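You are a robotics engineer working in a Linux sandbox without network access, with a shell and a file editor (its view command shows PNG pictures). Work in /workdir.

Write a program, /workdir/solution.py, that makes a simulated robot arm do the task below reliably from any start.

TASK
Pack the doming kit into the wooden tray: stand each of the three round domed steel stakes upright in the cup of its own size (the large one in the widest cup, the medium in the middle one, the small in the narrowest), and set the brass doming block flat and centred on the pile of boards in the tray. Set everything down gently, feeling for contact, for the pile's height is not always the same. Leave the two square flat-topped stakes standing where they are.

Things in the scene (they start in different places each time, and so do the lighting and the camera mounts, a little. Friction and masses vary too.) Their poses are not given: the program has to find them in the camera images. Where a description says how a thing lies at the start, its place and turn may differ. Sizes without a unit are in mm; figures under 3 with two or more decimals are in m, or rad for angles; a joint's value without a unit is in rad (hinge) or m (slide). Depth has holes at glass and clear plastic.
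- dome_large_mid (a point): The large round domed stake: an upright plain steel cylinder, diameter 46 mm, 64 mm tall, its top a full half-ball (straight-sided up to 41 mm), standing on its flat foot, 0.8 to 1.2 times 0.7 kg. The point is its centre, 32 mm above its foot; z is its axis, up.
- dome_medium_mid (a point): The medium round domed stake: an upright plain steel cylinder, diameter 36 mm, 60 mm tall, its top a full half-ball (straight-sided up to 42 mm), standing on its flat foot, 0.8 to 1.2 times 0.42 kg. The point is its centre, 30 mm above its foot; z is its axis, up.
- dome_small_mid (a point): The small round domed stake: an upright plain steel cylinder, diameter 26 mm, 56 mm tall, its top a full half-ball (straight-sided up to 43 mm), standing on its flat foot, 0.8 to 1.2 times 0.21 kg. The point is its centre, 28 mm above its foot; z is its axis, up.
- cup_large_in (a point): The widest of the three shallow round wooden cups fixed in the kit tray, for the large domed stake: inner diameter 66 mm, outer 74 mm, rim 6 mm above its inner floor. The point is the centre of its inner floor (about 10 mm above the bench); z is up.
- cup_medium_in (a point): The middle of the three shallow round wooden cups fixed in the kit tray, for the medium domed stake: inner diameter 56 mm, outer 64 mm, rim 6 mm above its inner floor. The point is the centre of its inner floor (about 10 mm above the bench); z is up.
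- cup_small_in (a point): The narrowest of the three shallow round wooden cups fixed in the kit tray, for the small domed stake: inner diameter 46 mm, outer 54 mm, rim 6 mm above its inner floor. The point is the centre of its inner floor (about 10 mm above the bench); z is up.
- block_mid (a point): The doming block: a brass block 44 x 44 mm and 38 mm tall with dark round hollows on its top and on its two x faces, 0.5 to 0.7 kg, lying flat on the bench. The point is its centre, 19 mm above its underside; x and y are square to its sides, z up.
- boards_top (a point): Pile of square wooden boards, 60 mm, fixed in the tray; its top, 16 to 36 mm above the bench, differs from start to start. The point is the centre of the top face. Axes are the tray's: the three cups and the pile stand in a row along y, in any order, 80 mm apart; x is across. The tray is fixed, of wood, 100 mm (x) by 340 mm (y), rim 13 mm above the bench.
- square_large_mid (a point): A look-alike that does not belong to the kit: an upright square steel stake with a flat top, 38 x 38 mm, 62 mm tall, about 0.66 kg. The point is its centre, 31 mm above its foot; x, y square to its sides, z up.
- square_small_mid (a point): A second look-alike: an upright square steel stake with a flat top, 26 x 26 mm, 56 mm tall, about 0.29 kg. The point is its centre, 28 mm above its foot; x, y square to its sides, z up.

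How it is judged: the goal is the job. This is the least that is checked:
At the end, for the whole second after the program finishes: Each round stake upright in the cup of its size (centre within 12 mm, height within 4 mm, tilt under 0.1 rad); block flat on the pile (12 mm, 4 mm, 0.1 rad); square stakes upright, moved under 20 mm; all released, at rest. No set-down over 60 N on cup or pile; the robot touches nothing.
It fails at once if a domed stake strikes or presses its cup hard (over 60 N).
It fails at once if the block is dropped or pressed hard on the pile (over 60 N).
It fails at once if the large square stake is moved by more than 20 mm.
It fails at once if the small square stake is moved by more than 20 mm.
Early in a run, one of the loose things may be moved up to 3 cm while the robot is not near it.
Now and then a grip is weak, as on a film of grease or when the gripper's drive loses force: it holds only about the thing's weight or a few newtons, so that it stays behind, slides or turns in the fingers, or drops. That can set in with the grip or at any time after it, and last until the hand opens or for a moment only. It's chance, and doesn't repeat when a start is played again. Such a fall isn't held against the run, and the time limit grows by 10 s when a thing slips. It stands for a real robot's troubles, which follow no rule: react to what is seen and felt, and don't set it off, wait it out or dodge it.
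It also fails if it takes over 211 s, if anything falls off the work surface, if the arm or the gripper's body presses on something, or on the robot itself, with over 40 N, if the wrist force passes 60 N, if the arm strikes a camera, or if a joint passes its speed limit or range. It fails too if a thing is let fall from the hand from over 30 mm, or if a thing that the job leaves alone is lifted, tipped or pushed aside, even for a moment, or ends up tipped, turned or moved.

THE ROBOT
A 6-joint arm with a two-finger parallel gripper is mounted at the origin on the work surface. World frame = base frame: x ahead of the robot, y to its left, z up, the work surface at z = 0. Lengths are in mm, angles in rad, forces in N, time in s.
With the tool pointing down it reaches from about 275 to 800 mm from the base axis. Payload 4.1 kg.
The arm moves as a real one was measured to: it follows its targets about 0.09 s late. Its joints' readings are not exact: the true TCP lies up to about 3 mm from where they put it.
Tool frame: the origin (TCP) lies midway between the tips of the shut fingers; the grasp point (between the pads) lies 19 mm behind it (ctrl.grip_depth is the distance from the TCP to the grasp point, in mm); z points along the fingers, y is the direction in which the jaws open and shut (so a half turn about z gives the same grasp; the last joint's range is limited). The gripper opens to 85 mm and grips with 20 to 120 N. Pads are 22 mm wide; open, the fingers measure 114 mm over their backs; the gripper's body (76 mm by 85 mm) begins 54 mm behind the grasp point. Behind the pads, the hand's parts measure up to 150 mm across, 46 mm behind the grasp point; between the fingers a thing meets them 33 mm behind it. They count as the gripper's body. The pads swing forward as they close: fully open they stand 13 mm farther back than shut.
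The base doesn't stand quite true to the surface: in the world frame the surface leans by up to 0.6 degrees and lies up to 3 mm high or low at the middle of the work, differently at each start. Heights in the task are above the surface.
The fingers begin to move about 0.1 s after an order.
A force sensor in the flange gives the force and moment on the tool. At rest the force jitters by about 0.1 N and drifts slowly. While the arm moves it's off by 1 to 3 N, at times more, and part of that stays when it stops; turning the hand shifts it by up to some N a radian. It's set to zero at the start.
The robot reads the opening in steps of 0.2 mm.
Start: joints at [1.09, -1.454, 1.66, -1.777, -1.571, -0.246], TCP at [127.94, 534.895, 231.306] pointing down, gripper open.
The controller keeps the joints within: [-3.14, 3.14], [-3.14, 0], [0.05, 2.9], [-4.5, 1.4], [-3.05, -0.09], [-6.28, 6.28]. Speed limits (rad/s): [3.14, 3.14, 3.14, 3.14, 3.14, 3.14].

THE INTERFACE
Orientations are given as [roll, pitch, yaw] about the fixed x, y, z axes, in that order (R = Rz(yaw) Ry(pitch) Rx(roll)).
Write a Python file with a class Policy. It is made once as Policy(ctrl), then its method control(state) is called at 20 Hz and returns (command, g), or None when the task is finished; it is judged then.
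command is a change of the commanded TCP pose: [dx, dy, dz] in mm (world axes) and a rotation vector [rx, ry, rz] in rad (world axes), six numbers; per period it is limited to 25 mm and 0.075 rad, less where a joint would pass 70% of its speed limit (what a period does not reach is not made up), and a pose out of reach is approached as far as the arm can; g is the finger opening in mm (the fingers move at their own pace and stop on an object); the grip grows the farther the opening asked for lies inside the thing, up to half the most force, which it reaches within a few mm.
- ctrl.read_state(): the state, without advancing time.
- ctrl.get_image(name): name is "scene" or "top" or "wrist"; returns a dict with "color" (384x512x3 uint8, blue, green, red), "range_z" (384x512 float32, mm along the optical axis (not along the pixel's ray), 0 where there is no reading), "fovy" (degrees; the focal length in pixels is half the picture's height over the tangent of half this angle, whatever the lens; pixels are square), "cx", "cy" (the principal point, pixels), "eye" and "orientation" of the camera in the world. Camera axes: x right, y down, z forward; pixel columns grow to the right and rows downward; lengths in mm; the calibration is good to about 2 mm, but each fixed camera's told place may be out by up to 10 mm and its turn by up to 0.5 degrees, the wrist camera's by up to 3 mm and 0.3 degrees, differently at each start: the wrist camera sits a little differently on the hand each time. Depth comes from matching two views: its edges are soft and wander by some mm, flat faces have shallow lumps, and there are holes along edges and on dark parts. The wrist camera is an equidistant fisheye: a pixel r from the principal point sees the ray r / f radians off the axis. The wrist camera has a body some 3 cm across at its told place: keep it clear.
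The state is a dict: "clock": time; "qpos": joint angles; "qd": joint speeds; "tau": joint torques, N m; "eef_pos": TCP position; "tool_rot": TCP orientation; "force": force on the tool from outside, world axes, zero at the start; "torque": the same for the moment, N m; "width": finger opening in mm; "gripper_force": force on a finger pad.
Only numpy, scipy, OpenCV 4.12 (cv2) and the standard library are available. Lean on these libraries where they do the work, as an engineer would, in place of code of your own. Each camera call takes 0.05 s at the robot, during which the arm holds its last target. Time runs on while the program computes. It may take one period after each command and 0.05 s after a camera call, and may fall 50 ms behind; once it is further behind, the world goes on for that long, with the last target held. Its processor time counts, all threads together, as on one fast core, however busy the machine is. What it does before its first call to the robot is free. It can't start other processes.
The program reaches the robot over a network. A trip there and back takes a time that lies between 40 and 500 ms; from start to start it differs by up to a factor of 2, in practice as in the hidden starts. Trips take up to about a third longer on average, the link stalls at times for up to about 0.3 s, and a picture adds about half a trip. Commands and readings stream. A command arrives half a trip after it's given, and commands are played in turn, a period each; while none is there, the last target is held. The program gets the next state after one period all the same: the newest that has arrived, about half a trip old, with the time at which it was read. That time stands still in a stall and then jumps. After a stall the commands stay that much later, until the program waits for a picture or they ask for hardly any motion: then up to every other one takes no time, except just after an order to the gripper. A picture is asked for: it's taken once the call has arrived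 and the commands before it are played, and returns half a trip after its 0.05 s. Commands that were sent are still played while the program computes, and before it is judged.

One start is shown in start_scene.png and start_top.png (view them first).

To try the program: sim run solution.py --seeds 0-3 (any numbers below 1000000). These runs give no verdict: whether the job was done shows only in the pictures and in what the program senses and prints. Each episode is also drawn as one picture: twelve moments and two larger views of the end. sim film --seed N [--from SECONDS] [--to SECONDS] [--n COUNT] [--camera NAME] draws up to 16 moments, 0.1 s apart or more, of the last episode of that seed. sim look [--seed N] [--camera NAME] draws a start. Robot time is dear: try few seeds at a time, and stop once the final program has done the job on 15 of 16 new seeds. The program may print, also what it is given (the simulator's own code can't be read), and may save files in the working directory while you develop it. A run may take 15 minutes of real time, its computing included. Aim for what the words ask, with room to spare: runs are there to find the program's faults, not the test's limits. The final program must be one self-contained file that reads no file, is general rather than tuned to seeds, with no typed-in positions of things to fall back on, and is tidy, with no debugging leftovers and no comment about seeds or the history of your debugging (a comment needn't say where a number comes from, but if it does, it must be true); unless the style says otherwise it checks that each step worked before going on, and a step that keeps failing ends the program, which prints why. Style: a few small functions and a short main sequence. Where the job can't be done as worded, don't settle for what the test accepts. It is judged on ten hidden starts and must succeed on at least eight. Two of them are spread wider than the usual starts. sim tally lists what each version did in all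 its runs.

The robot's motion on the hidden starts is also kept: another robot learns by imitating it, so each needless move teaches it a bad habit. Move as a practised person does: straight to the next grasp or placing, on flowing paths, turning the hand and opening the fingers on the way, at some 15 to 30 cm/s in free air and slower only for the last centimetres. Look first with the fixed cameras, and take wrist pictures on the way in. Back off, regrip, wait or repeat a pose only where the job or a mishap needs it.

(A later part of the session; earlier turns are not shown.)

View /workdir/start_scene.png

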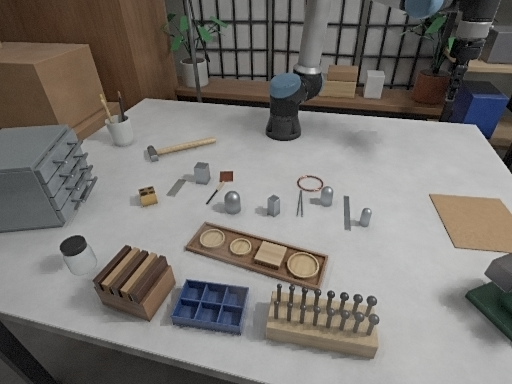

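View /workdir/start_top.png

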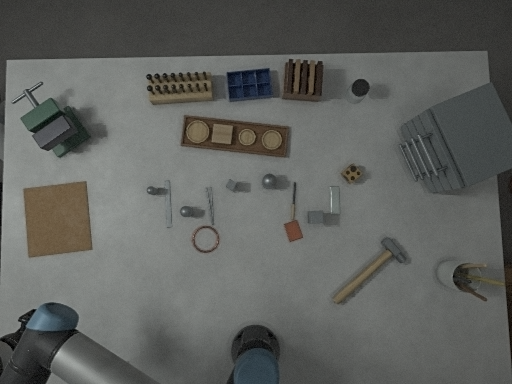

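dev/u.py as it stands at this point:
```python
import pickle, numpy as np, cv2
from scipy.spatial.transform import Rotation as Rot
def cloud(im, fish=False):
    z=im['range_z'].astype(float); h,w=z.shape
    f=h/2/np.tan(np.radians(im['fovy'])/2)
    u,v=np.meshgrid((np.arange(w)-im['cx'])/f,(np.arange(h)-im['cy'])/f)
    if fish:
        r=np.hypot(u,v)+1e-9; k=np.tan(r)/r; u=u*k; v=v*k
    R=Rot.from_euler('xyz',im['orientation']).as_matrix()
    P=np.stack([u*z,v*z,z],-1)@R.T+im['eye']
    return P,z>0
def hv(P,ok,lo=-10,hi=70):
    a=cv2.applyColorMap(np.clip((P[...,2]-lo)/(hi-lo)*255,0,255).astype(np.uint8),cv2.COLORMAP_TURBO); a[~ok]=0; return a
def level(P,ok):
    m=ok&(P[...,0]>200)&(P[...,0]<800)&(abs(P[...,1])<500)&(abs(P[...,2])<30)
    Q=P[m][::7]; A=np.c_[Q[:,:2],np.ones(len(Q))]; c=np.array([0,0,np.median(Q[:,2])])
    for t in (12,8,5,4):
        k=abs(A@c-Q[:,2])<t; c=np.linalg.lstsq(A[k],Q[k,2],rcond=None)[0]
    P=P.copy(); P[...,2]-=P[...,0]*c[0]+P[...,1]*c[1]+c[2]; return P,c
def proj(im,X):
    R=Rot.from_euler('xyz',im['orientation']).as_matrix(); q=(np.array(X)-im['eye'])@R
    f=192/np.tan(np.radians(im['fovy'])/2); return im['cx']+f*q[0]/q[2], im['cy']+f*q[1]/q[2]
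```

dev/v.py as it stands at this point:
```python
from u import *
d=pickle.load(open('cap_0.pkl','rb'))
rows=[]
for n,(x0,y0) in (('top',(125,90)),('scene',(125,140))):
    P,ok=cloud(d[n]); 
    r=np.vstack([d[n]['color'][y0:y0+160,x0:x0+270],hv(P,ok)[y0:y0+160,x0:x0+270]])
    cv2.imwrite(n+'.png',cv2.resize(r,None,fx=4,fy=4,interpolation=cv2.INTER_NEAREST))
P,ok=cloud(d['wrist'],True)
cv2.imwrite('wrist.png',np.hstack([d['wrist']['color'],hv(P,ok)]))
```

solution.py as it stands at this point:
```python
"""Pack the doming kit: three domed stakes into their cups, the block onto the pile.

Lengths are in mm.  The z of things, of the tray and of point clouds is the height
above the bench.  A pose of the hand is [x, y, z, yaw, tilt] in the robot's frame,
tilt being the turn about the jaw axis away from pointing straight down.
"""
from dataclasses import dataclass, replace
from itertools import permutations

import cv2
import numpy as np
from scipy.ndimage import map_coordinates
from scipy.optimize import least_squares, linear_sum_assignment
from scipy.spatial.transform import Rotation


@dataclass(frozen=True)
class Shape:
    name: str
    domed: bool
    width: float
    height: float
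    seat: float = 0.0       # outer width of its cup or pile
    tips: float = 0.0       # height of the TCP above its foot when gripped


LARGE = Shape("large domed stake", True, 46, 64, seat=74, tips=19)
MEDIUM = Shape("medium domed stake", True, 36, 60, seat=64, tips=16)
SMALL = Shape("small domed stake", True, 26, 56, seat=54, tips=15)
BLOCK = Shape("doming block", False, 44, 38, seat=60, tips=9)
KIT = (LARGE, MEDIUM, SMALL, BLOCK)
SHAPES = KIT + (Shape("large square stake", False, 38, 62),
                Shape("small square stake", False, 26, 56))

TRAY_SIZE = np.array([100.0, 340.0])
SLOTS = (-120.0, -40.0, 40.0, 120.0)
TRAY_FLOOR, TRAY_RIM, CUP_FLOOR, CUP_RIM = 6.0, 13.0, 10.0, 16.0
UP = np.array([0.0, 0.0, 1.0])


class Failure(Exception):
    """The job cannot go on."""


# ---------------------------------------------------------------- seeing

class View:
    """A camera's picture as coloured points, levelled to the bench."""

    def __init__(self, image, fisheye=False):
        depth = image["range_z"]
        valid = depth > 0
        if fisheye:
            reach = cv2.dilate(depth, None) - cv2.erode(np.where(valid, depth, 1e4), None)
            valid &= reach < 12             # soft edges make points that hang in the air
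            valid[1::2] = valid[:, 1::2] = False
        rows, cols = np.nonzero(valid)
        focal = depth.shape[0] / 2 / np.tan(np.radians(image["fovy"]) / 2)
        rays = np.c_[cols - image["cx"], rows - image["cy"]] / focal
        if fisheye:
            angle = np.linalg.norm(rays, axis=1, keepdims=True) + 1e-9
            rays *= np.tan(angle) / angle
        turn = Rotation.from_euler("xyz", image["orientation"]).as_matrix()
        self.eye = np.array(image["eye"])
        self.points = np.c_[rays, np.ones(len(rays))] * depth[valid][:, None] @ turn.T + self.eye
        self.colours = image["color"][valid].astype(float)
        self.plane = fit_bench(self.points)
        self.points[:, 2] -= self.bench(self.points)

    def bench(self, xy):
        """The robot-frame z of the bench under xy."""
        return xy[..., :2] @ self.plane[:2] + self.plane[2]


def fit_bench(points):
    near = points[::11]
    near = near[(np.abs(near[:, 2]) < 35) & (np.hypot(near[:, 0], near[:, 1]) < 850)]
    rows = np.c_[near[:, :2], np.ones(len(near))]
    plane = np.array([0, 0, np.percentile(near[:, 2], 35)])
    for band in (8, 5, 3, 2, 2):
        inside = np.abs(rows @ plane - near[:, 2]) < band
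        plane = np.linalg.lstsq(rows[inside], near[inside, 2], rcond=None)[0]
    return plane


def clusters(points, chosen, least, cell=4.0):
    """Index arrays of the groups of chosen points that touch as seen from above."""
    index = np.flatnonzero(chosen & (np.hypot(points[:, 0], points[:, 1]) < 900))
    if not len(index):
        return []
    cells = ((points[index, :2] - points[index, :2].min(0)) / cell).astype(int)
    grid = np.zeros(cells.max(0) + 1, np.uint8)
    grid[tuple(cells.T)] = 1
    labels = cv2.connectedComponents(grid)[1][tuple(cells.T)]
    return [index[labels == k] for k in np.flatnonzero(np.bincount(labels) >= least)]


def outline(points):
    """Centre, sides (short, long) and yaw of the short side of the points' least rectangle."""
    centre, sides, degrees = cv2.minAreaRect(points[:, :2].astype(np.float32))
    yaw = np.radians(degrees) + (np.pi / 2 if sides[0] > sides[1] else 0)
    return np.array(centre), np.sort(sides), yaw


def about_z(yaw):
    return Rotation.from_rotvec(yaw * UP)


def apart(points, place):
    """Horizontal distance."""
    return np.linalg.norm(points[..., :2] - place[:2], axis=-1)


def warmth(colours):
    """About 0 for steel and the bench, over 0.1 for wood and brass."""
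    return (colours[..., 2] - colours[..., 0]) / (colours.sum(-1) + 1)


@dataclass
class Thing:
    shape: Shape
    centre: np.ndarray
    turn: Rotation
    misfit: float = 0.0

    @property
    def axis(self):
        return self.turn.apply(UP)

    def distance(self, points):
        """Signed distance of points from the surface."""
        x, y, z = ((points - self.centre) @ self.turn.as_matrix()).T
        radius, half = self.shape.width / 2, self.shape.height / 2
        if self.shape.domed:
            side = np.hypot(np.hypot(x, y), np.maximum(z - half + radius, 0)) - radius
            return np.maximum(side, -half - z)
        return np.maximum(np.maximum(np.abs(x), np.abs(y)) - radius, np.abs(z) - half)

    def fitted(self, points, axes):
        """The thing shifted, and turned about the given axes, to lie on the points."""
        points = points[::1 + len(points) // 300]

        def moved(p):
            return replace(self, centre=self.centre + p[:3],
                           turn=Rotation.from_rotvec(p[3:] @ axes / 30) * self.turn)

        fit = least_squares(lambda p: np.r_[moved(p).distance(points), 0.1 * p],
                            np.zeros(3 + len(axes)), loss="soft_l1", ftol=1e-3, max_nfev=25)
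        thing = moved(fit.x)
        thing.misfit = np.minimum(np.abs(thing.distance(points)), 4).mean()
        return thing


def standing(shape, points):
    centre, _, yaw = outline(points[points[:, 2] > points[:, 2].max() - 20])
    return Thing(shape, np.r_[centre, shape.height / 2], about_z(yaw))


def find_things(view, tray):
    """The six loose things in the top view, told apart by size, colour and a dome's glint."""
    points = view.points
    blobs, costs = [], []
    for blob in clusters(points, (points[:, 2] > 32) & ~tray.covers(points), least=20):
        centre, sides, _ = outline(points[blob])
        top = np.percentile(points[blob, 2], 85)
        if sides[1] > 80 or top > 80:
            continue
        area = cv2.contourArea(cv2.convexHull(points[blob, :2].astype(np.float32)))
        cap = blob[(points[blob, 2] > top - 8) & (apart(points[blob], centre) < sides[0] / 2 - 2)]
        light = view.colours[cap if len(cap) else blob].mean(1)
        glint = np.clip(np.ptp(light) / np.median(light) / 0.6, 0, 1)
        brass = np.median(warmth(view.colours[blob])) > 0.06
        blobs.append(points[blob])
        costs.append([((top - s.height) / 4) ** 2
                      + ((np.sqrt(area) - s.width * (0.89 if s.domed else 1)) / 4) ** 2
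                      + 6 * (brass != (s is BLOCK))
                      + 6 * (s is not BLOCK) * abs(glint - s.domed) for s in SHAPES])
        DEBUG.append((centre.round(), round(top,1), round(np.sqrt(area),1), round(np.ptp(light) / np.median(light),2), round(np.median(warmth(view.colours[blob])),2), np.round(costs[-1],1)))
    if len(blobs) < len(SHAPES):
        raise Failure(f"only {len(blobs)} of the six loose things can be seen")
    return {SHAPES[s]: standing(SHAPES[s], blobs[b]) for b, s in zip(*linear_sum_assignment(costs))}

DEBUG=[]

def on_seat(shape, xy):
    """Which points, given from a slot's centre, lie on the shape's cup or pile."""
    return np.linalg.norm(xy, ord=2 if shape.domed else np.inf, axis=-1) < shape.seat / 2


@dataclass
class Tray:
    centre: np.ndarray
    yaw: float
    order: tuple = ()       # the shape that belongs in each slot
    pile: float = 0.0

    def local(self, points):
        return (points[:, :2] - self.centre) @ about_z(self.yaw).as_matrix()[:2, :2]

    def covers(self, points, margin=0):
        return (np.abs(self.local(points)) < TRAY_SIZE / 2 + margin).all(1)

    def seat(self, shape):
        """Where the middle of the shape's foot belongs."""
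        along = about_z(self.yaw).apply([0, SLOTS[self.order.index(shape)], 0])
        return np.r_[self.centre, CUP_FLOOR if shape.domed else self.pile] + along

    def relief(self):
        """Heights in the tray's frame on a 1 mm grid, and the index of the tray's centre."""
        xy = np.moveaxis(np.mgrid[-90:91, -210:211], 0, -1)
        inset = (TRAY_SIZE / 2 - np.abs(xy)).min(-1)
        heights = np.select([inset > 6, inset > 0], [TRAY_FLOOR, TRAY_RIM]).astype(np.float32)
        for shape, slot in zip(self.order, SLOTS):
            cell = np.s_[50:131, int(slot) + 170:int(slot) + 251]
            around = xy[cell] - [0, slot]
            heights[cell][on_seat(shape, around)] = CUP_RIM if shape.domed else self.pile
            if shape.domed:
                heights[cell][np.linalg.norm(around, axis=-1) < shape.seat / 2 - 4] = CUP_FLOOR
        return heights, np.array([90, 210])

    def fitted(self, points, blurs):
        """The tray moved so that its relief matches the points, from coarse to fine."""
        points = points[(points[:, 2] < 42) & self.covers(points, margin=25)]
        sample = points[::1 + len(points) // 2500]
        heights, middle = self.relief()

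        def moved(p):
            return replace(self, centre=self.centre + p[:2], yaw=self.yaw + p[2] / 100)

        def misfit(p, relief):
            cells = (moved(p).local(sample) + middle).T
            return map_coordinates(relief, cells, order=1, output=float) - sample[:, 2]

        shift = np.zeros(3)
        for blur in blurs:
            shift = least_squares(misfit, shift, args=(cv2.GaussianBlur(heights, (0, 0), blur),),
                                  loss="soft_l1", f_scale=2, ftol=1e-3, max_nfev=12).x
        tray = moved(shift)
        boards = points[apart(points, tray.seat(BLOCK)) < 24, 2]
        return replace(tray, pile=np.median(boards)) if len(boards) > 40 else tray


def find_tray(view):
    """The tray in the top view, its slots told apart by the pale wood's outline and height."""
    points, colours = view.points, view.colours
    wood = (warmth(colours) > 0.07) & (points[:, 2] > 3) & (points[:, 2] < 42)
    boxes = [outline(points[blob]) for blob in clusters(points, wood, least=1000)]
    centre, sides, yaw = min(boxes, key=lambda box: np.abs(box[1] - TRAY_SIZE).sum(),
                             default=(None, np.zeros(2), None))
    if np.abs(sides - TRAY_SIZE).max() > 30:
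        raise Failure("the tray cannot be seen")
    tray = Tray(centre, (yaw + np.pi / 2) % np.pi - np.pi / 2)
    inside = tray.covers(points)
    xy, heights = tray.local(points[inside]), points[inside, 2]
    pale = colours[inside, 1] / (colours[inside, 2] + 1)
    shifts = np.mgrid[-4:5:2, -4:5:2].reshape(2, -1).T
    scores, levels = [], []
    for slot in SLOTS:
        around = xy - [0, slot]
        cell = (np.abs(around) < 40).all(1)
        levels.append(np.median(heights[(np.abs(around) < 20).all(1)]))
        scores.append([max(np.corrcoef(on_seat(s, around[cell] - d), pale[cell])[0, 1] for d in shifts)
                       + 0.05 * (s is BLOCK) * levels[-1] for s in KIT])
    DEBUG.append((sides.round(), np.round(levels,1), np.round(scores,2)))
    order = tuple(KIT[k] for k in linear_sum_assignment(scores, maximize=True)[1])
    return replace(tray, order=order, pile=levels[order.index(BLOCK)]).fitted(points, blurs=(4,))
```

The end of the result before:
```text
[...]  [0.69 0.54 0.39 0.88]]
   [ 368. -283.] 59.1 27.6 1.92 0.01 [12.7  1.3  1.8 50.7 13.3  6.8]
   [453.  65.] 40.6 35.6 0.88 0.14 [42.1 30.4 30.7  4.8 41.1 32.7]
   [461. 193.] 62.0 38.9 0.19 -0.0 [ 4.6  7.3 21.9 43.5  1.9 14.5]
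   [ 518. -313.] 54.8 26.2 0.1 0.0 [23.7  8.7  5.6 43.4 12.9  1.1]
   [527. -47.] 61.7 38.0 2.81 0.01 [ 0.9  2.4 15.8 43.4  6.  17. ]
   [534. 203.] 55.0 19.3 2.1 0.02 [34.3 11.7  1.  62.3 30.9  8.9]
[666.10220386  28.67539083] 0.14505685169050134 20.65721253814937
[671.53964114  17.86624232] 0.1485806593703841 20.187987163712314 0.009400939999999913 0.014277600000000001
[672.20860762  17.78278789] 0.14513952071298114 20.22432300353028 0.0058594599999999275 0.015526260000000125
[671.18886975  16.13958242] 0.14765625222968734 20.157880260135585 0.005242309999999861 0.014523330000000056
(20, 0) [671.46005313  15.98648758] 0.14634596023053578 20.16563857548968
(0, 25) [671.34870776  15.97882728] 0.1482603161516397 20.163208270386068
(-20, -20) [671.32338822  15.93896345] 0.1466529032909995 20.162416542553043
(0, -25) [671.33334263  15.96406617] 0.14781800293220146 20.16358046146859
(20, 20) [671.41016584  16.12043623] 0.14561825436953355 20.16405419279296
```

```bash
cd /workdir; python3 - <<'E'
s=open('solution.py').read()
s='\n'.join(l for l in s.split('\n') if 'DEBUG' not in l)
s=s.replace("np.median(light) / 0.6, 0, 1)","np.median(light), 0, 1)")
s=s.replace("((np.sqrt(area) - s.width * (0.89 if s.domed else 1)) / 4) ** 2","((np.sqrt(area) - s.width * (0.82 if s in KIT else 1)) / 4) ** 2")
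s=s.replace("from dataclasses","from collections import deque\nfrom dataclasses")
s=s.replace('''UP = np.array([0.0, 0.0, 1.0])
''','''UP = np.array([0.0, 0.0, 1.0])

PERIOD = 0.05
SMOOTHING = np.hanning(11)[1:-1] / np.hanning(11).sum()
FAST, NEAR, SLOW, CREEP = 280.0, 180.0, 45.0, 4.0       # mm/s
TURN_RATE = 1.1                                         # rad/s
LOOK_HEIGHT = 110.0         # of the empty hand's TCP on its way
CARRY_HEIGHT = 95.0         # of a carried thing's foot
CAMERA = np.array([77.9, -21.6, -142.5])                # the wrist camera in the tool frame
PICK_PLAY, RELEASE_PLAY = 22.0, 14.0                    # opening beyond the thing's width
SQUEEZE = 6.0               # how far inside the thing the fingers are asked to close
TOUCH = 4.0                 # N
LEAD = 1.0                  # the most a target may lie below where the hand last felt nothing
TRIES = 4
''')
s=s.replace('''# ---------------------------------------------------------------- seeing
''','''class Mishap(Exception):
    """A step went wrong and may be tried again."""


# ---------------------------------------------------------------- seeing
''')
s+='''

# ---------------------------------------------------------------- planning

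def hand_turn(pose):
    return Rotation.from_euler("xyz", [np.pi, pose[4], pose[3]])


def clearance(pose, opening, obstacles):
    """Least gap between the obstacles and the hand as it comes in along its axis."""
    tips = pose[2] - 11 * abs(np.sin(pose[4]))
    near = obstacles[(obstacles[:, 2] > tips - 3) & (apart(obstacles, pose) < 300)]
    x, y, z = ((near - pose[:3]) @ hand_turn(pose).as_matrix()).T
    parts = ((0, 0, 12, opening / 2 + 15, 0),           # x, y, half sizes, front: fingers,
             (0, 0, 20, opening / 2 + 33, -48),         # their links,
             (0, 0, 38, 43, -72),                       # the gripper's body,
             (*CAMERA[:2], 20, 30, CAMERA[2] + 20),     # the camera
             (0, 0, 65, 65, -180))                      # and the wrist
    return min(np.max([np.abs(x - cx) - dx, np.abs(y - cy) - dy, z - front], 0).min(initial=99)
               for cx, cy, dx, dy, front in parts)


def best_pose(poses, opening, obstacles, yaw_now):
    """Of the poses, the one with room for the hand that needs least turning, and its room."""
    poses = [np.r_[pose[:3], pose[3] + turns * 2 * np.pi, pose[4]]
             for pose in poses for turns in (-1, 0, 1)]
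    poses = sorted((pose for pose in poses if abs(pose[3] - np.pi / 2) < 3.2),
                   key=lambda pose: abs(pose[3] - yaw_now))
    best = (np.inf, None, None)
    for pose in poses:
        turning = abs(pose[3] - yaw_now)
        if turning >= best[0]:
            break
        room = clearance(pose, opening, obstacles)
        cost = turning + 0.015 * max(16 - room, 0) ** 2
        if cost < best[0]:
            best = (cost, pose, room)
    return best[1:]


def yaws(shape, square_to, yaw_now):
    """The hand yaws that suit a shape: any for a stake, square to its sides for the block."""
    if shape.domed:
        return yaw_now + np.arange(-12, 12) * np.pi / 12
    return square_to + np.arange(-2, 2) * np.pi / 2


def heading(turn):
    x, y, _ = turn.apply([1, 0, 0])
    return np.arctan2(y, x)


def grasps(thing, yaw_now):
    shape = thing.shape
    tcp = thing.centre + (shape.tips - shape.height / 2) * UP
    return [np.r_[tcp, yaw, 0] for yaw in yaws(shape, heading(thing.turn), yaw_now)]


@dataclass
class Grip:
    """Where a held thing is in the hand."""
    shape: Shape
    foot: np.ndarray        # in the tool frame
    tilt: float             # the hand's tilt that stands it upright

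    def pose(self, foot, yaw):
        """The hand's pose that stands the thing upright with its foot at the given place."""
        pose = np.r_[foot, yaw, self.tilt]
        pose[:3] -= hand_turn(pose).apply(self.foot)
        return pose


def grip_of(thing, pose):
    foot = thing.centre - thing.axis * thing.shape.height / 2
    x, _, z = about_z(-pose[3]).apply(thing.axis)
    return Grip(thing.shape, hand_turn(pose).inv().apply(foot - pose[:3]), pose[4] - np.arctan2(x, z))


def rim_points(thing):
    """Points round a standing thing, for keeping the hand clear of it."""
    shape = thing.shape
    radius = shape.width / (2 if shape.domed else np.sqrt(2))
    angles = np.linspace(0, 2 * np.pi, 16, endpoint=False)
    return np.array([thing.centre + [radius * np.cos(a), radius * np.sin(a), z * shape.height]
                     for a in angles for z in (-0.2, 0.15, 0.5)])


def shortest_order(things, tray, start):
    def empty_travel(order):
        stops = [start] + [tray.seat(shape) for shape in order]
        return sum(apart(things[shape].centre, stop) for shape, stop in zip(order, stops))

    return list(min(permutations(KIT), key=empty_travel))


# ---------------------------------------------------------------- moving

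class Arm:
    """Streams smoothed targets.  Its generators yield once for each control period."""

    def __init__(self, state):
        self.state = state
        self.target = np.r_[state["eef_pos"], state["tool_rot"][2], 0.0]
        self.sent = self.target
        self.recent = deque([self.target] * len(SMOOTHING), maxlen=len(SMOOTHING))
        self.opening = 85.0

    def command(self):
        self.recent.append(self.target)
        before, self.sent = self.sent, SMOOTHING @ np.array(self.recent)
        turn = hand_turn(self.sent) * hand_turn(before).inv()
        return np.r_[self.sent[:3] - before[:3], turn.as_rotvec()], self.opening

    def move(self, goal, speed):
        start = self.target
        seconds = max(np.linalg.norm((goal - start)[:3]) / speed,
                      np.linalg.norm((goal - start)[3:]) / TURN_RATE)
        steps = int(np.ceil(seconds / PERIOD))
        for step in range(1, steps + 1):
            self.target = start + (goal - start) * step / steps
            yield

    def rise(self, z):
        yield from self.move(raised(self.target, max(z - self.target[2], 0)), FAST)

    def settle(self):
        while np.abs(self.sent - self.target).max() > 1e-6:
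            yield

    def wait(self, seconds, until=lambda: False):
        for _ in range(round(seconds / PERIOD)):
            if until():
                return
            yield


def raised(pose, dz):
    return pose + [0, 0, dz, 0, 0]


# ---------------------------------------------------------------- the job

class Policy:
    def __init__(self, ctrl):
        self.ctrl = ctrl
        self.arm = Arm(ctrl.read_state())
        self.steps = self.job()

    def control(self, state):
        self.arm.state = state
        try:
            next(self.steps)
        except StopIteration:
            return None
        except Failure as why:
            print(f"Stopped: {why}")
            return None
        return self.arm.command()

    def job(self):
        self.survey()
        for shape in shortest_order(self.things, self.tray, self.arm.target):
            grip = yield from self.pick(shape)
            yield from self.place(grip)
        yield from self.arm.settle()

    def survey(self):
        view = View(self.ctrl.get_image("top"))
        self.tray = find_tray(view)
        self.things = find_things(view, self.tray)
        points = view.points[(view.points[:, 2] > 12) & (view.points[:, 2] < 220)][::3]
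        loose = [apart(points, t.centre) < t.shape.width / 2 + 18 for t in self.things.values()]
        hand = apart(points, self.arm.target) < 160
        self.clutter = points[~(np.any(loose, 0) | hand | self.tray.covers(points, margin=8))]

    def obstacles(self, but):
        others = [rim_points(thing) for shape, thing in self.things.items() if shape is not but]
        return np.vstack([self.clutter] + others)

    def look(self):
        """A wrist view, and the hand's pose in it."""
        yield from self.arm.settle()
        view = View(self.ctrl.get_image("wrist"), fisheye=True)
        pose = self.arm.sent.copy()
        pose[:3] = view.eye - hand_turn(pose).apply(CAMERA)
        return view, raised(pose, -view.bench(pose))

    def recognise(self, view, shape):
        """Fit the thing near where it is expected."""
        points, expected = view.points, self.things[shape]
        near = (apart(points, expected.centre) < 95) & (points[:, 2] > 31) & (points[:, 2] < 85)
        blobs = sorted(clusters(points, near, least=40),
                       key=lambda blob: apart(points[blob].mean(0), expected.centre))
        for blob in blobs:
            thing = standing(shape, points[blob]).fitted(points[blob], axes=UP[None])
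            self.note('fit', shape.name, thing.centre, thing.misfit, expected.centre)
            if thing.misfit < 0.7 and abs(thing.centre[2] - shape.height / 2) < 2.5:
                return thing
        raise Mishap("it is not where it was")

    def note(self, *a): pass

    def pick(self, shape):
        arm, opening = self.arm, shape.width + PICK_PLAY
        obstacles = self.obstacles(but=shape)
        grasp, _ = best_pose(grasps(self.things[shape], arm.target[3]), opening, obstacles, arm.target[3])
        arm.opening = opening
        yield from arm.move(np.r_[grasp[:2], LOOK_HEIGHT, grasp[3], 0], FAST)
        view, _ = yield from self.look()
        thing = self.things[shape] = self.recognise(view, shape)
        seen = view.points[(view.points[:, 2] > 5) & (view.points[:, 2] < 85)][::2]
        obstacles = np.vstack([obstacles, seen[thing.distance(seen) > 7]])
        grasp, room = best_pose(grasps(thing, grasp[3]), opening, obstacles, grasp[3])
        self.note('grasp', grasp, room, arm.target)
        grip = grip_of(thing, grasp)
        grasp = raised(grasp, view.bench(grasp))
        yield from arm.move(raised(grasp, 62), NEAR)
        yield from arm.move(raised(grasp, 8), NEAR)
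        yield from arm.move(grasp, 2 * SLOW)
        yield from arm.settle()
        arm.opening = shape.width - SQUEEZE
        yield from arm.wait(2.0, until=lambda: arm.state["gripper_force"] > 10)
        return grip

    def place(self, grip):
        arm, shape = self.arm, grip.shape
        seat = self.tray.seat(shape)
        poses = [grip.pose(seat, yaw) for yaw in yaws(shape, self.tray.yaw, arm.target[3])]
        goal, room = best_pose(poses, shape.width + RELEASE_PLAY, self.obstacles(but=shape), arm.target[3])
        above = raised(goal, CARRY_HEIGHT - seat[2])
        yield from arm.rise(above[2])
        yield from arm.move(above, FAST)
        view, pose = yield from self.look()
        grip = self.inspect(view, pose, grip)
        self.tray = self.tray.fitted(view.points, blurs=(8, 1.5))
        seat = self.tray.seat(shape)
        goal = grip.pose(seat, goal[3])
        goal = raised(goal, view.bench(goal))
        self.note('place', goal, room, self.tray.centre, self.tray.yaw, self.tray.pile)
        yield from self.set_down(goal)
        arm.opening = shape.width + RELEASE_PLAY
        yield from arm.wait(0.2)
        self.things[shape] = Thing(shape, seat + shape.height / 2 * UP, about_z(self.tray.yaw))
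        yield from arm.rise(LOOK_HEIGHT)

    def inspect(self, view, pose, grip):
        """Measure how the thing sits in the hand."""
        shape, turn = grip.shape, hand_turn(pose)
        x, y, z = ((view.points - pose[:3]) @ turn.as_matrix()).T
        between = (np.abs(x) < 45) & (np.abs(y) < shape.width / 2 - 4) & (z > -50) & (z < 50)
        upright = about_z(pose[3]) * Rotation.from_euler("y", pose[4] - grip.tilt)
        foot = pose[:3] + turn.apply(grip.foot)
        thing = Thing(shape, foot + upright.apply(UP) * shape.height / 2, upright)
        thing = thing.fitted(view.points[between], axes=turn.apply([[0, 1, 0]]))
        held = grip_of(thing, pose)
        self.note('held', between.sum(), thing.misfit, held.foot, held.tilt, grip.foot)
        return held

    def set_down(self, goal):
        arm = self.arm
        rest = self.ctrl.read_state()["force"][2]
        yield from arm.move(raised(goal, 8), NEAR)
        yield from arm.move(raised(goal, 1.5), SLOW)
        while arm.state["force"][2] - rest < TOUCH or arm.state["eef_pos"][2] > goal[2] + 5:
            lowest = min(goal[2] - 0.3, arm.state["eef_pos"][2] - LEAD)
            arm.target = raised(arm.target, -np.clip(arm.target[2] - lowest, 0, CREEP * PERIOD))
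            if arm.target[2] < goal[2] - 6:
                raise Failure("no contact")
            yield
        self.note('touch', arm.state["eef_pos"][2] - goal[2], arm.target[2] - goal[2])
'''
open('solution.py','w').write(s)
E
cat > dev/tail.py <<'E'

import pickle as _pk, os as _os, time as _tm
_Base=Policy
class _Ctrl:
    def __init__(s,c,o): s.c=c; s.o=o; s.grip_depth=c.grip_depth
    def read_state(s): return s.c.read_state()
    def get_image(s,n):
        im=s.c.get_image(n); s.o.ims.append((n,im,s.o.arm.sent.copy(),s.c.read_state())); return im
class Policy(_Base):
    def __init__(s,c):
        s.ims=[]; s.log=[]; np.set_printoptions(precision=2,suppress=True,linewidth=200)
        super().__init__(_Ctrl(c,s))
    def note(s,*a): print('%.2f'%s.arm.state['clock'],*[round(float(x),3) if isinstance(x,(float,np.floating)) else x for x in a])
    def control(s,st):
        try: r=super().control(st)
        except Exception:
            import traceback; print(traceback.format_exc()); r=None
        s.log.append((s.arm.sent.copy(),s.arm.opening,st))
        if r is None:
            k='%d_%d'%tuple(abs(s.ims[0][1]['eye'][:2]*10)); print('log',k)
            _pk.dump((s.log,s.ims),open('/workdir/dev/log_%s.pkl'%k,'wb'))
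        return r
E
cat > dev/go.sh <<'E'
cd /workdir; cat solution.py dev/tail.py $2 > dev/run.py; sim run dev/run.py --seeds $1
E
bash dev/go.sh 0-1
```

```text
seed 0: ran (36.93 s, 0.09 s of it while the program computed)
  peaks (forces smoothed over 0.04 s; joint_speed as a share of its limit): {'wrist_N': 10.6, 'joint_speed': 0.3}
  printed:
    2.52 fit small domed stake [523.74 327.37  27.71] 0.389 [528.02 325.7   28.  ]
    2.52 grasp [523.74 327.37  14.71   2.12   0.  ] 20.012 [528.02 325.7  110.     2.12   0.  ]
    7.20 held 811 0.372 [ 0.42  0.24 15.69] 0.005 [ 0. -0. 15.]
    7.20 place [ 668.96 -177.18   30.1     2.12    0.01] 47.025 [ 674.45 -137.14] -0.137 22.046
    9.77 touch -0.699 -1.683
    11.10 fit large domed stake [569.43 -85.14  31.7 ] 0.422 [571.01 -83.02  32.  ]
    11.10 grasp [569.43 -85.14  18.7    2.12   0.  ] 26.039 [571.01 -83.02 110.     2.12   0.  ]
    14.34 held 2214 0.369 [ 0.61  0.15 19.66] 0.013 [ 0. -0. 19.]
    14.34 place [680.84 -97.92  34.54   2.12   0.01] 28.99 [ 675.34 -137.17] -0.137 22.046
    16.32 touch -0.381 -1.323
    18.38 fit medium domed stake [ 387.35 -207.34   29.89] 0.384 [ 379.34 -216.97   30.  ]
    18.38 grasp [ 387.35 -207.34   15.89    2.12    0.  ] 85.531 [ 379.34 -216.97  110.      2.12    0.  ]
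    22.52 held 1493 0.434 [ 0.25  0.16 16.92] -0.0 [ 0. -0. 16.]
    22.52 place [692.15 -18.34  32.23   2.12  -0.  ] 19.13 [ 675.99 -136.95] -0.135 22.046
    25.12 touch -0.582 -1.575
    27.20 fit doming block [594.94 300.98  19.24] 0.5 [601.72 299.14  19.  ]
    27.20 grasp [594.94 300.98   9.24   1.81   0.  ] 81.682 [601.72 299.14 110.     1.76   0.  ]
    32.30 held 2151 0.402 [ 0.21  0.   10.03] 0.006 [ 0. -0.  9.]
    32.30 place [ 656.38 -256.08   36.21    1.44    0.01] 37.046 [ 672.96 -137.08] -0.138 22.1
    34.39 touch -0.355 -1.298
    log 3837_208
seed 1: stopped at 29.24 s: the force at the wrist passed 60 N (29.24 s, 0.1 s of it while the program computed)
  peaks (forces smoothed over 0.04 s; joint_speed as a share of its limit): {'wrist_N': 60.05, 'joint_speed': 0.26}
  printed:
    2.41 fit medium domed stake [433.42 204.29  29.74] 0.408 [428.75 213.25  30.  ]
    2.41 grasp [433.42 204.29  15.74   1.34   0.  ] 49.437 [428.75 213.25 110.     1.34   0.  ]
    6.13 held 1380 0.409 [-0.39 -2.79 16.44] 0.003 [ 0. -0. 16.]
    6.13 place [668.93  56.59  26.36   1.34   0.  ] 55.402 [672.11  17.27] 0.15 20.201
    7.99 touch -0.029 -0.9
    9.60 fit doming block [486.52  -4.99  19.27] 0.52 [480.09   7.85  19.  ]
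    9.60 grasp [486.52  -4.99   9.27   0.8    0.  ] 19.15 [480.09   7.85 110.     0.9    0.  ]
    13.32 held 2140 0.461 [-0.1  -0.    9.61] -0.003 [-0. -0.  9.]
    13.32 place [654.87 135.48  29.96   1.72  -0.  ] 31.201 [672.3   16.69] 0.146 20.312
    15.08 touch -0.01 -0.972
    16.38 fit small domed stake [552.68 119.21  27.79] 0.416 [545.23 129.76  28.  ]
    16.38 grasp [552.68 119.21  14.79   1.72   0.  ] 14.992 [545.23 129.76 110.     1.72   0.  ]
    19.86 held 749 0.4 [-0.31 -2.79 15.34] 0.0 [ 0. -0. 15.]
    19.86 place [679.55 -24.39  25.3    1.72   0.  ] 27.0 [671.14  14.47] 0.143 27.639
    22.07 touch -0.316 -1.295
    23.80 fit large domed stake [ 538.16 -236.06   31.89] 0.42 [ 540.58 -198.11   32.  ]
    23.80 grasp [ 538.16 -236.06   18.89    1.72    0.  ] 35.126 [ 540.58 -198.11  110.      1.72    0.  ]
    27.41 held 263 0.805 [ 2.22 -4.53 -7.14] 0.025 [ 0. -0. 19.]
    27.41 place [ 692.15 -105.7     2.8     1.72    0.03] 28.173 [670.17  14.77] 0.143 27.639
seed 0 drawn, picture: /workdir/pics/film_14_0.png
seed 1 drawn, picture: /workdir/pics/film_14_1.png
2 run
```

```bash
cd /workdir; ls dev/*.pkl | grep log; sim film --seed 1 --from 24.5 --to 27.5 --n 12
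```

View /workdir/pics/film_14_1.png

```text
dev/log_3837_208.pkl
picture: /workdir/pics/part_0_1.png
```

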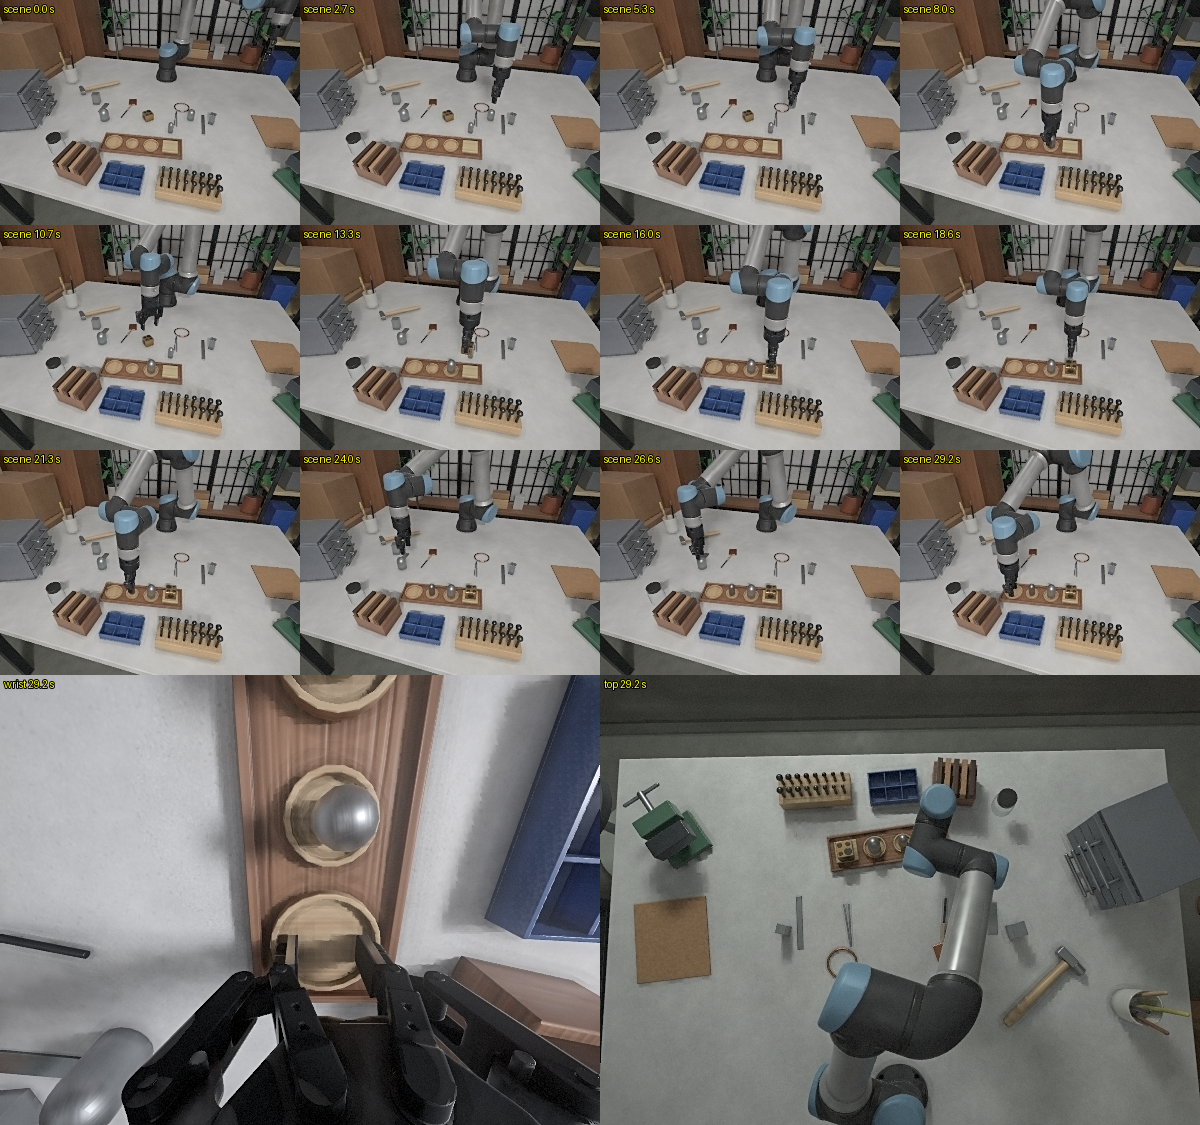

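```bash
cd /workdir; python3 - <<'E'
s=open('dev/tail.py').read()
s=s[:s.index("        s.log.append")]+'''        _pk.dump(('st',s.arm.sent.copy(),s.arm.opening,st),s.f); s.f.flush()
        return r
'''
s=s.replace("s.o.ims.append((n,im,s.o.arm.sent.copy(),s.c.read_state())); return im","""s.o.keep(n,im); return im""")
s=s.replace("    def note(","""    def keep(s,n,im):
        if not hasattr(s,'f'):
            k='%d_%d'%tuple(abs(im['eye'][:2]*10)); print('log',k); s.f=open('/workdir/dev/log_%s.pkl'%k,'wb')
        _pk.dump(('im',n,im,s.arm.sent.copy(),s.arm.state['clock']),s.f)
    def note(""")
open('dev/tail.py','w').write(s)
open('dev/u.py','a').write('''
def load(k):
    f=open('/workdir/dev/log_%s.pkl'%k,'rb'); S=[];I=[]
    try:
        while 1:
            r=pickle.load(f); (S if r[0]=='st' else I).append(r[1:])
    except EOFError: return S,I
''')
open('dev/tr.py','w').write('''from u import *
import sys
np.set_printoptions(precision=1,suppress=True,linewidth=200)
S,I=load(sys.argv[1]); a,b=map(float,sys.argv[2:4]); n=int(sys.argv[4]) if len(sys.argv)>4 else 1
for p,g,st in S[::n]:
    if a<=st['clock']<=b: print('%.2f'%st['clock'],'cz %.1f'%p[2],st['eef_pos'],'g %.1f w %.1f gf %.1f'%(g,st['width'],st['gripper_force']),st['force'])
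''')
E
cat > dev/fr.py <<'E'
SQUEEZE=1.3
_P=Policy
class Policy(_P):
    def job(s):
        s.survey(); arm=s.arm
        for shape in shortest_order(s.things, s.tray, arm.target):
            yield from s.pick(shape); yield from arm.wait(.5)
            z0=arm.target[2]; print(shape.name,arm.state['width'],arm.state['gripper_force'],arm.state['force'])
            out=[]
            while arm.state['force'][2]<32 and arm.target[2]>z0-4:
                arm.target=raised(arm.target,-.08); out.append((arm.state['eef_pos'][2]-z0,arm.state['force'][2])); yield
            print(np.array(out)[::4].T)
            arm.opening=shape.width+14; yield from arm.wait(.3); yield from arm.rise(LOOK_HEIGHT)
E
bash dev/go.sh 2-3 dev/fr.py | grep -vE " fit | grasp "
```

```text
seed 2: ran (33.03 s)
  peaks (forces smoothed over 0.04 s; joint_speed as a share of its limit): {'wrist_N': 41.33, 'joint_speed': 0.21}
  printed:
    log 3738_44
    medium domed stake 35.19 22.700911005958915 [-0.42 -0.82  2.98]
    [[ 0.16  0.14  0.13  0.15  0.07  0.01 -0.03 -0.1  -0.17 -0.24 -0.28]
     [ 2.98  3.2   3.3   4.31  8.37 12.15 15.31 20.83 24.81 28.72 31.69]]
    doming block 43.52 37.733516693115234 [ 0.12 -0.47  1.36]
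    [[ 0.18  0.19  0.19  0.19  0.12  0.07  0.04 -0.02 -0.06 -0.12 -0.14]
     [ 1.36  1.34  1.54  1.99  6.64 10.47 13.84 17.98 21.39 25.88 27.83]]
    large domed stake 45.050000000000004 20.17432957654819 [-1.2   0.44  2.61]
    [[ 0.15  0.15  0.17  0.14  0.1   0.01  0.   -0.06 -0.13 -0.19 -0.24 -0.3 ]
     [ 2.61  2.63  2.51  4.34  6.16 10.52 13.62 17.16 21.14 24.78 27.34 30.99]]
    small domed stake 24.990000000000002 12.645639510083129 [-1.   -1.34  1.97]
    [[ 0.08  0.08  0.07  0.08 -0.05 -0.15 -0.29 -0.35 -0.5  -0.65 -0.84 -1.09 -1.4 ]
     [ 1.97  2.19  2.05  2.76  6.5  11.04 16.92 19.69 22.27 25.26 29.03 30.24 29.03]]
seed 3: ran (32.92 s, 0.06 s of it while the program computed)
  peaks (forces smoothed over 0.04 s; joint_speed as a share of its limit): {'wrist_N': 40.48, 'joint_speed': 0.28}
  printed:
    log 3764_71
    large domed stake 45.220000000000006 24.346140660345554 [-0.45  0.24  2.32]
    [[ 0.33  0.32  0.34  0.3   0.23  0.17  0.14  0.07  0.02 -0.04 -0.11 -0.14 -0.21]
     [ 2.32  2.59  2.79  5.45  8.39 11.85 14.12 16.55 19.9  22.88 26.   28.35 31.37]]
    medium domed stake 35.19 20.539171190466732 [-0.56  0.11  1.68]
    [[ 0.21  0.19  0.2   0.14  0.09  0.04 -0.03 -0.09 -0.12]
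     [ 1.68  1.78  2.11  5.57  9.73 13.51 18.28 22.61 26.7 ]]
    small domed stake 24.82 8.563270659651607 [0.16 0.4  0.33]
    [[ 0.06  0.05  0.04  0.01 -0.06 -0.13 -0.19 -0.3  -0.43 -0.68 -0.95 -1.23 -1.53]
     [ 0.33  0.25  0.75  2.54  6.84 10.71 14.07 17.94 21.26 21.49 21.45 21.85 23.06]]
    doming block 43.52 39.4299852848053 [-0.1  -0.26  2.33]
    [[ 0.2   0.22  0.19  0.16  0.1   0.06  0.01 -0.04 -0.09]
     [ 2.33  2.53  2.88  6.84 10.81 15.46 19.62 24.25 28.34]]
seed 2 drawn, picture: /workdir/pics/film_16_2.png
seed 3 drawn, picture: /workdir/pics/film_16_3.png
2 run
```

```bash
cd /workdir; cat > dev/top.py <<'E'
_P=Policy
class Policy(_P):
    def job(s):
        s.survey(); arm=s.arm
        for shape in shortest_order(s.things, s.tray, arm.target):
            if shape is BLOCK: continue
            yield from s.pick(shape); yield from arm.wait(.2)
            print(shape.name,arm.state['width'],arm.state['gripper_force'])
            p=raised(arm.target,24); yield from arm.move(p,100); p=p.copy(); p[4]=-.75; yield from arm.move(p,100); yield from arm.settle()
            arm.opening=85; yield from arm.wait(.4); yield from arm.rise(130)
            p=arm.target.copy(); p[4]=0; yield from arm.move(p,100)
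            yield from s.look(); yield from arm.wait(1.); yield from s.look()
E
bash dev/go.sh 2-3 dev/top.py | grep -vE " fit | grasp "; cd dev; cat > wv.py <<'E'
from u import *
import sys
t=[]
for k in sys.argv[1:]:
    k,_,sel=k.partition(':')
    S,I=load(k); I=[i for j,i in enumerate(I) if (str(j) in sel.split(',') if sel else i[0]=='wrist')]
    for n,im,p,c in I:
        a=np.clip(im['color']*1.3,0,255).astype(np.uint8); cv2.putText(a,'%.1f'%c,(5,20),0,.7,(0,255,255),2); t.append(a)
while len(t)%4: t.append(t[0]*0)
cv2.imwrite('/workdir/dev/m.png',np.vstack([np.hstack(t[i:i+4]) for i in range(0,len(t),4)]))
E
python3 wv.py 3738_44:2,3,5,6,8,9 3764_71:2,3,5,6,8,9
```

View /workdir/dev/m.png

```text
seed 2: ran (33.17 s, 0.05 s of it while the program computed)
  peaks (forces smoothed over 0.04 s; joint_speed as a share of its limit): {'wrist_N': 9.8, 'joint_speed': 0.44}
  printed:
    log 3738_44
    medium domed stake 34.17000000000001 60.341888666152954
    large domed stake 44.2 61.62289663217962
    small domed stake 23.8 59.08003854658592
seed 3: ran (29.28 s, 0.05 s of it while the program computed)
  peaks (forces smoothed over 0.04 s; joint_speed as a share of its limit): {'wrist_N': 9.51, 'joint_speed': 0.38}
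  printed:
    log 3764_71
    large domed stake 44.03 62.422177121043205
    medium domed stake 34.17000000000001 60.91533216414973
    small domed stake 23.630000000000003 60.230331969141844
seed 2 drawn, picture: /workdir/pics/film_18_2.png
seed 3 drawn, picture: /workdir/pics/film_18_3.png
2 run
```

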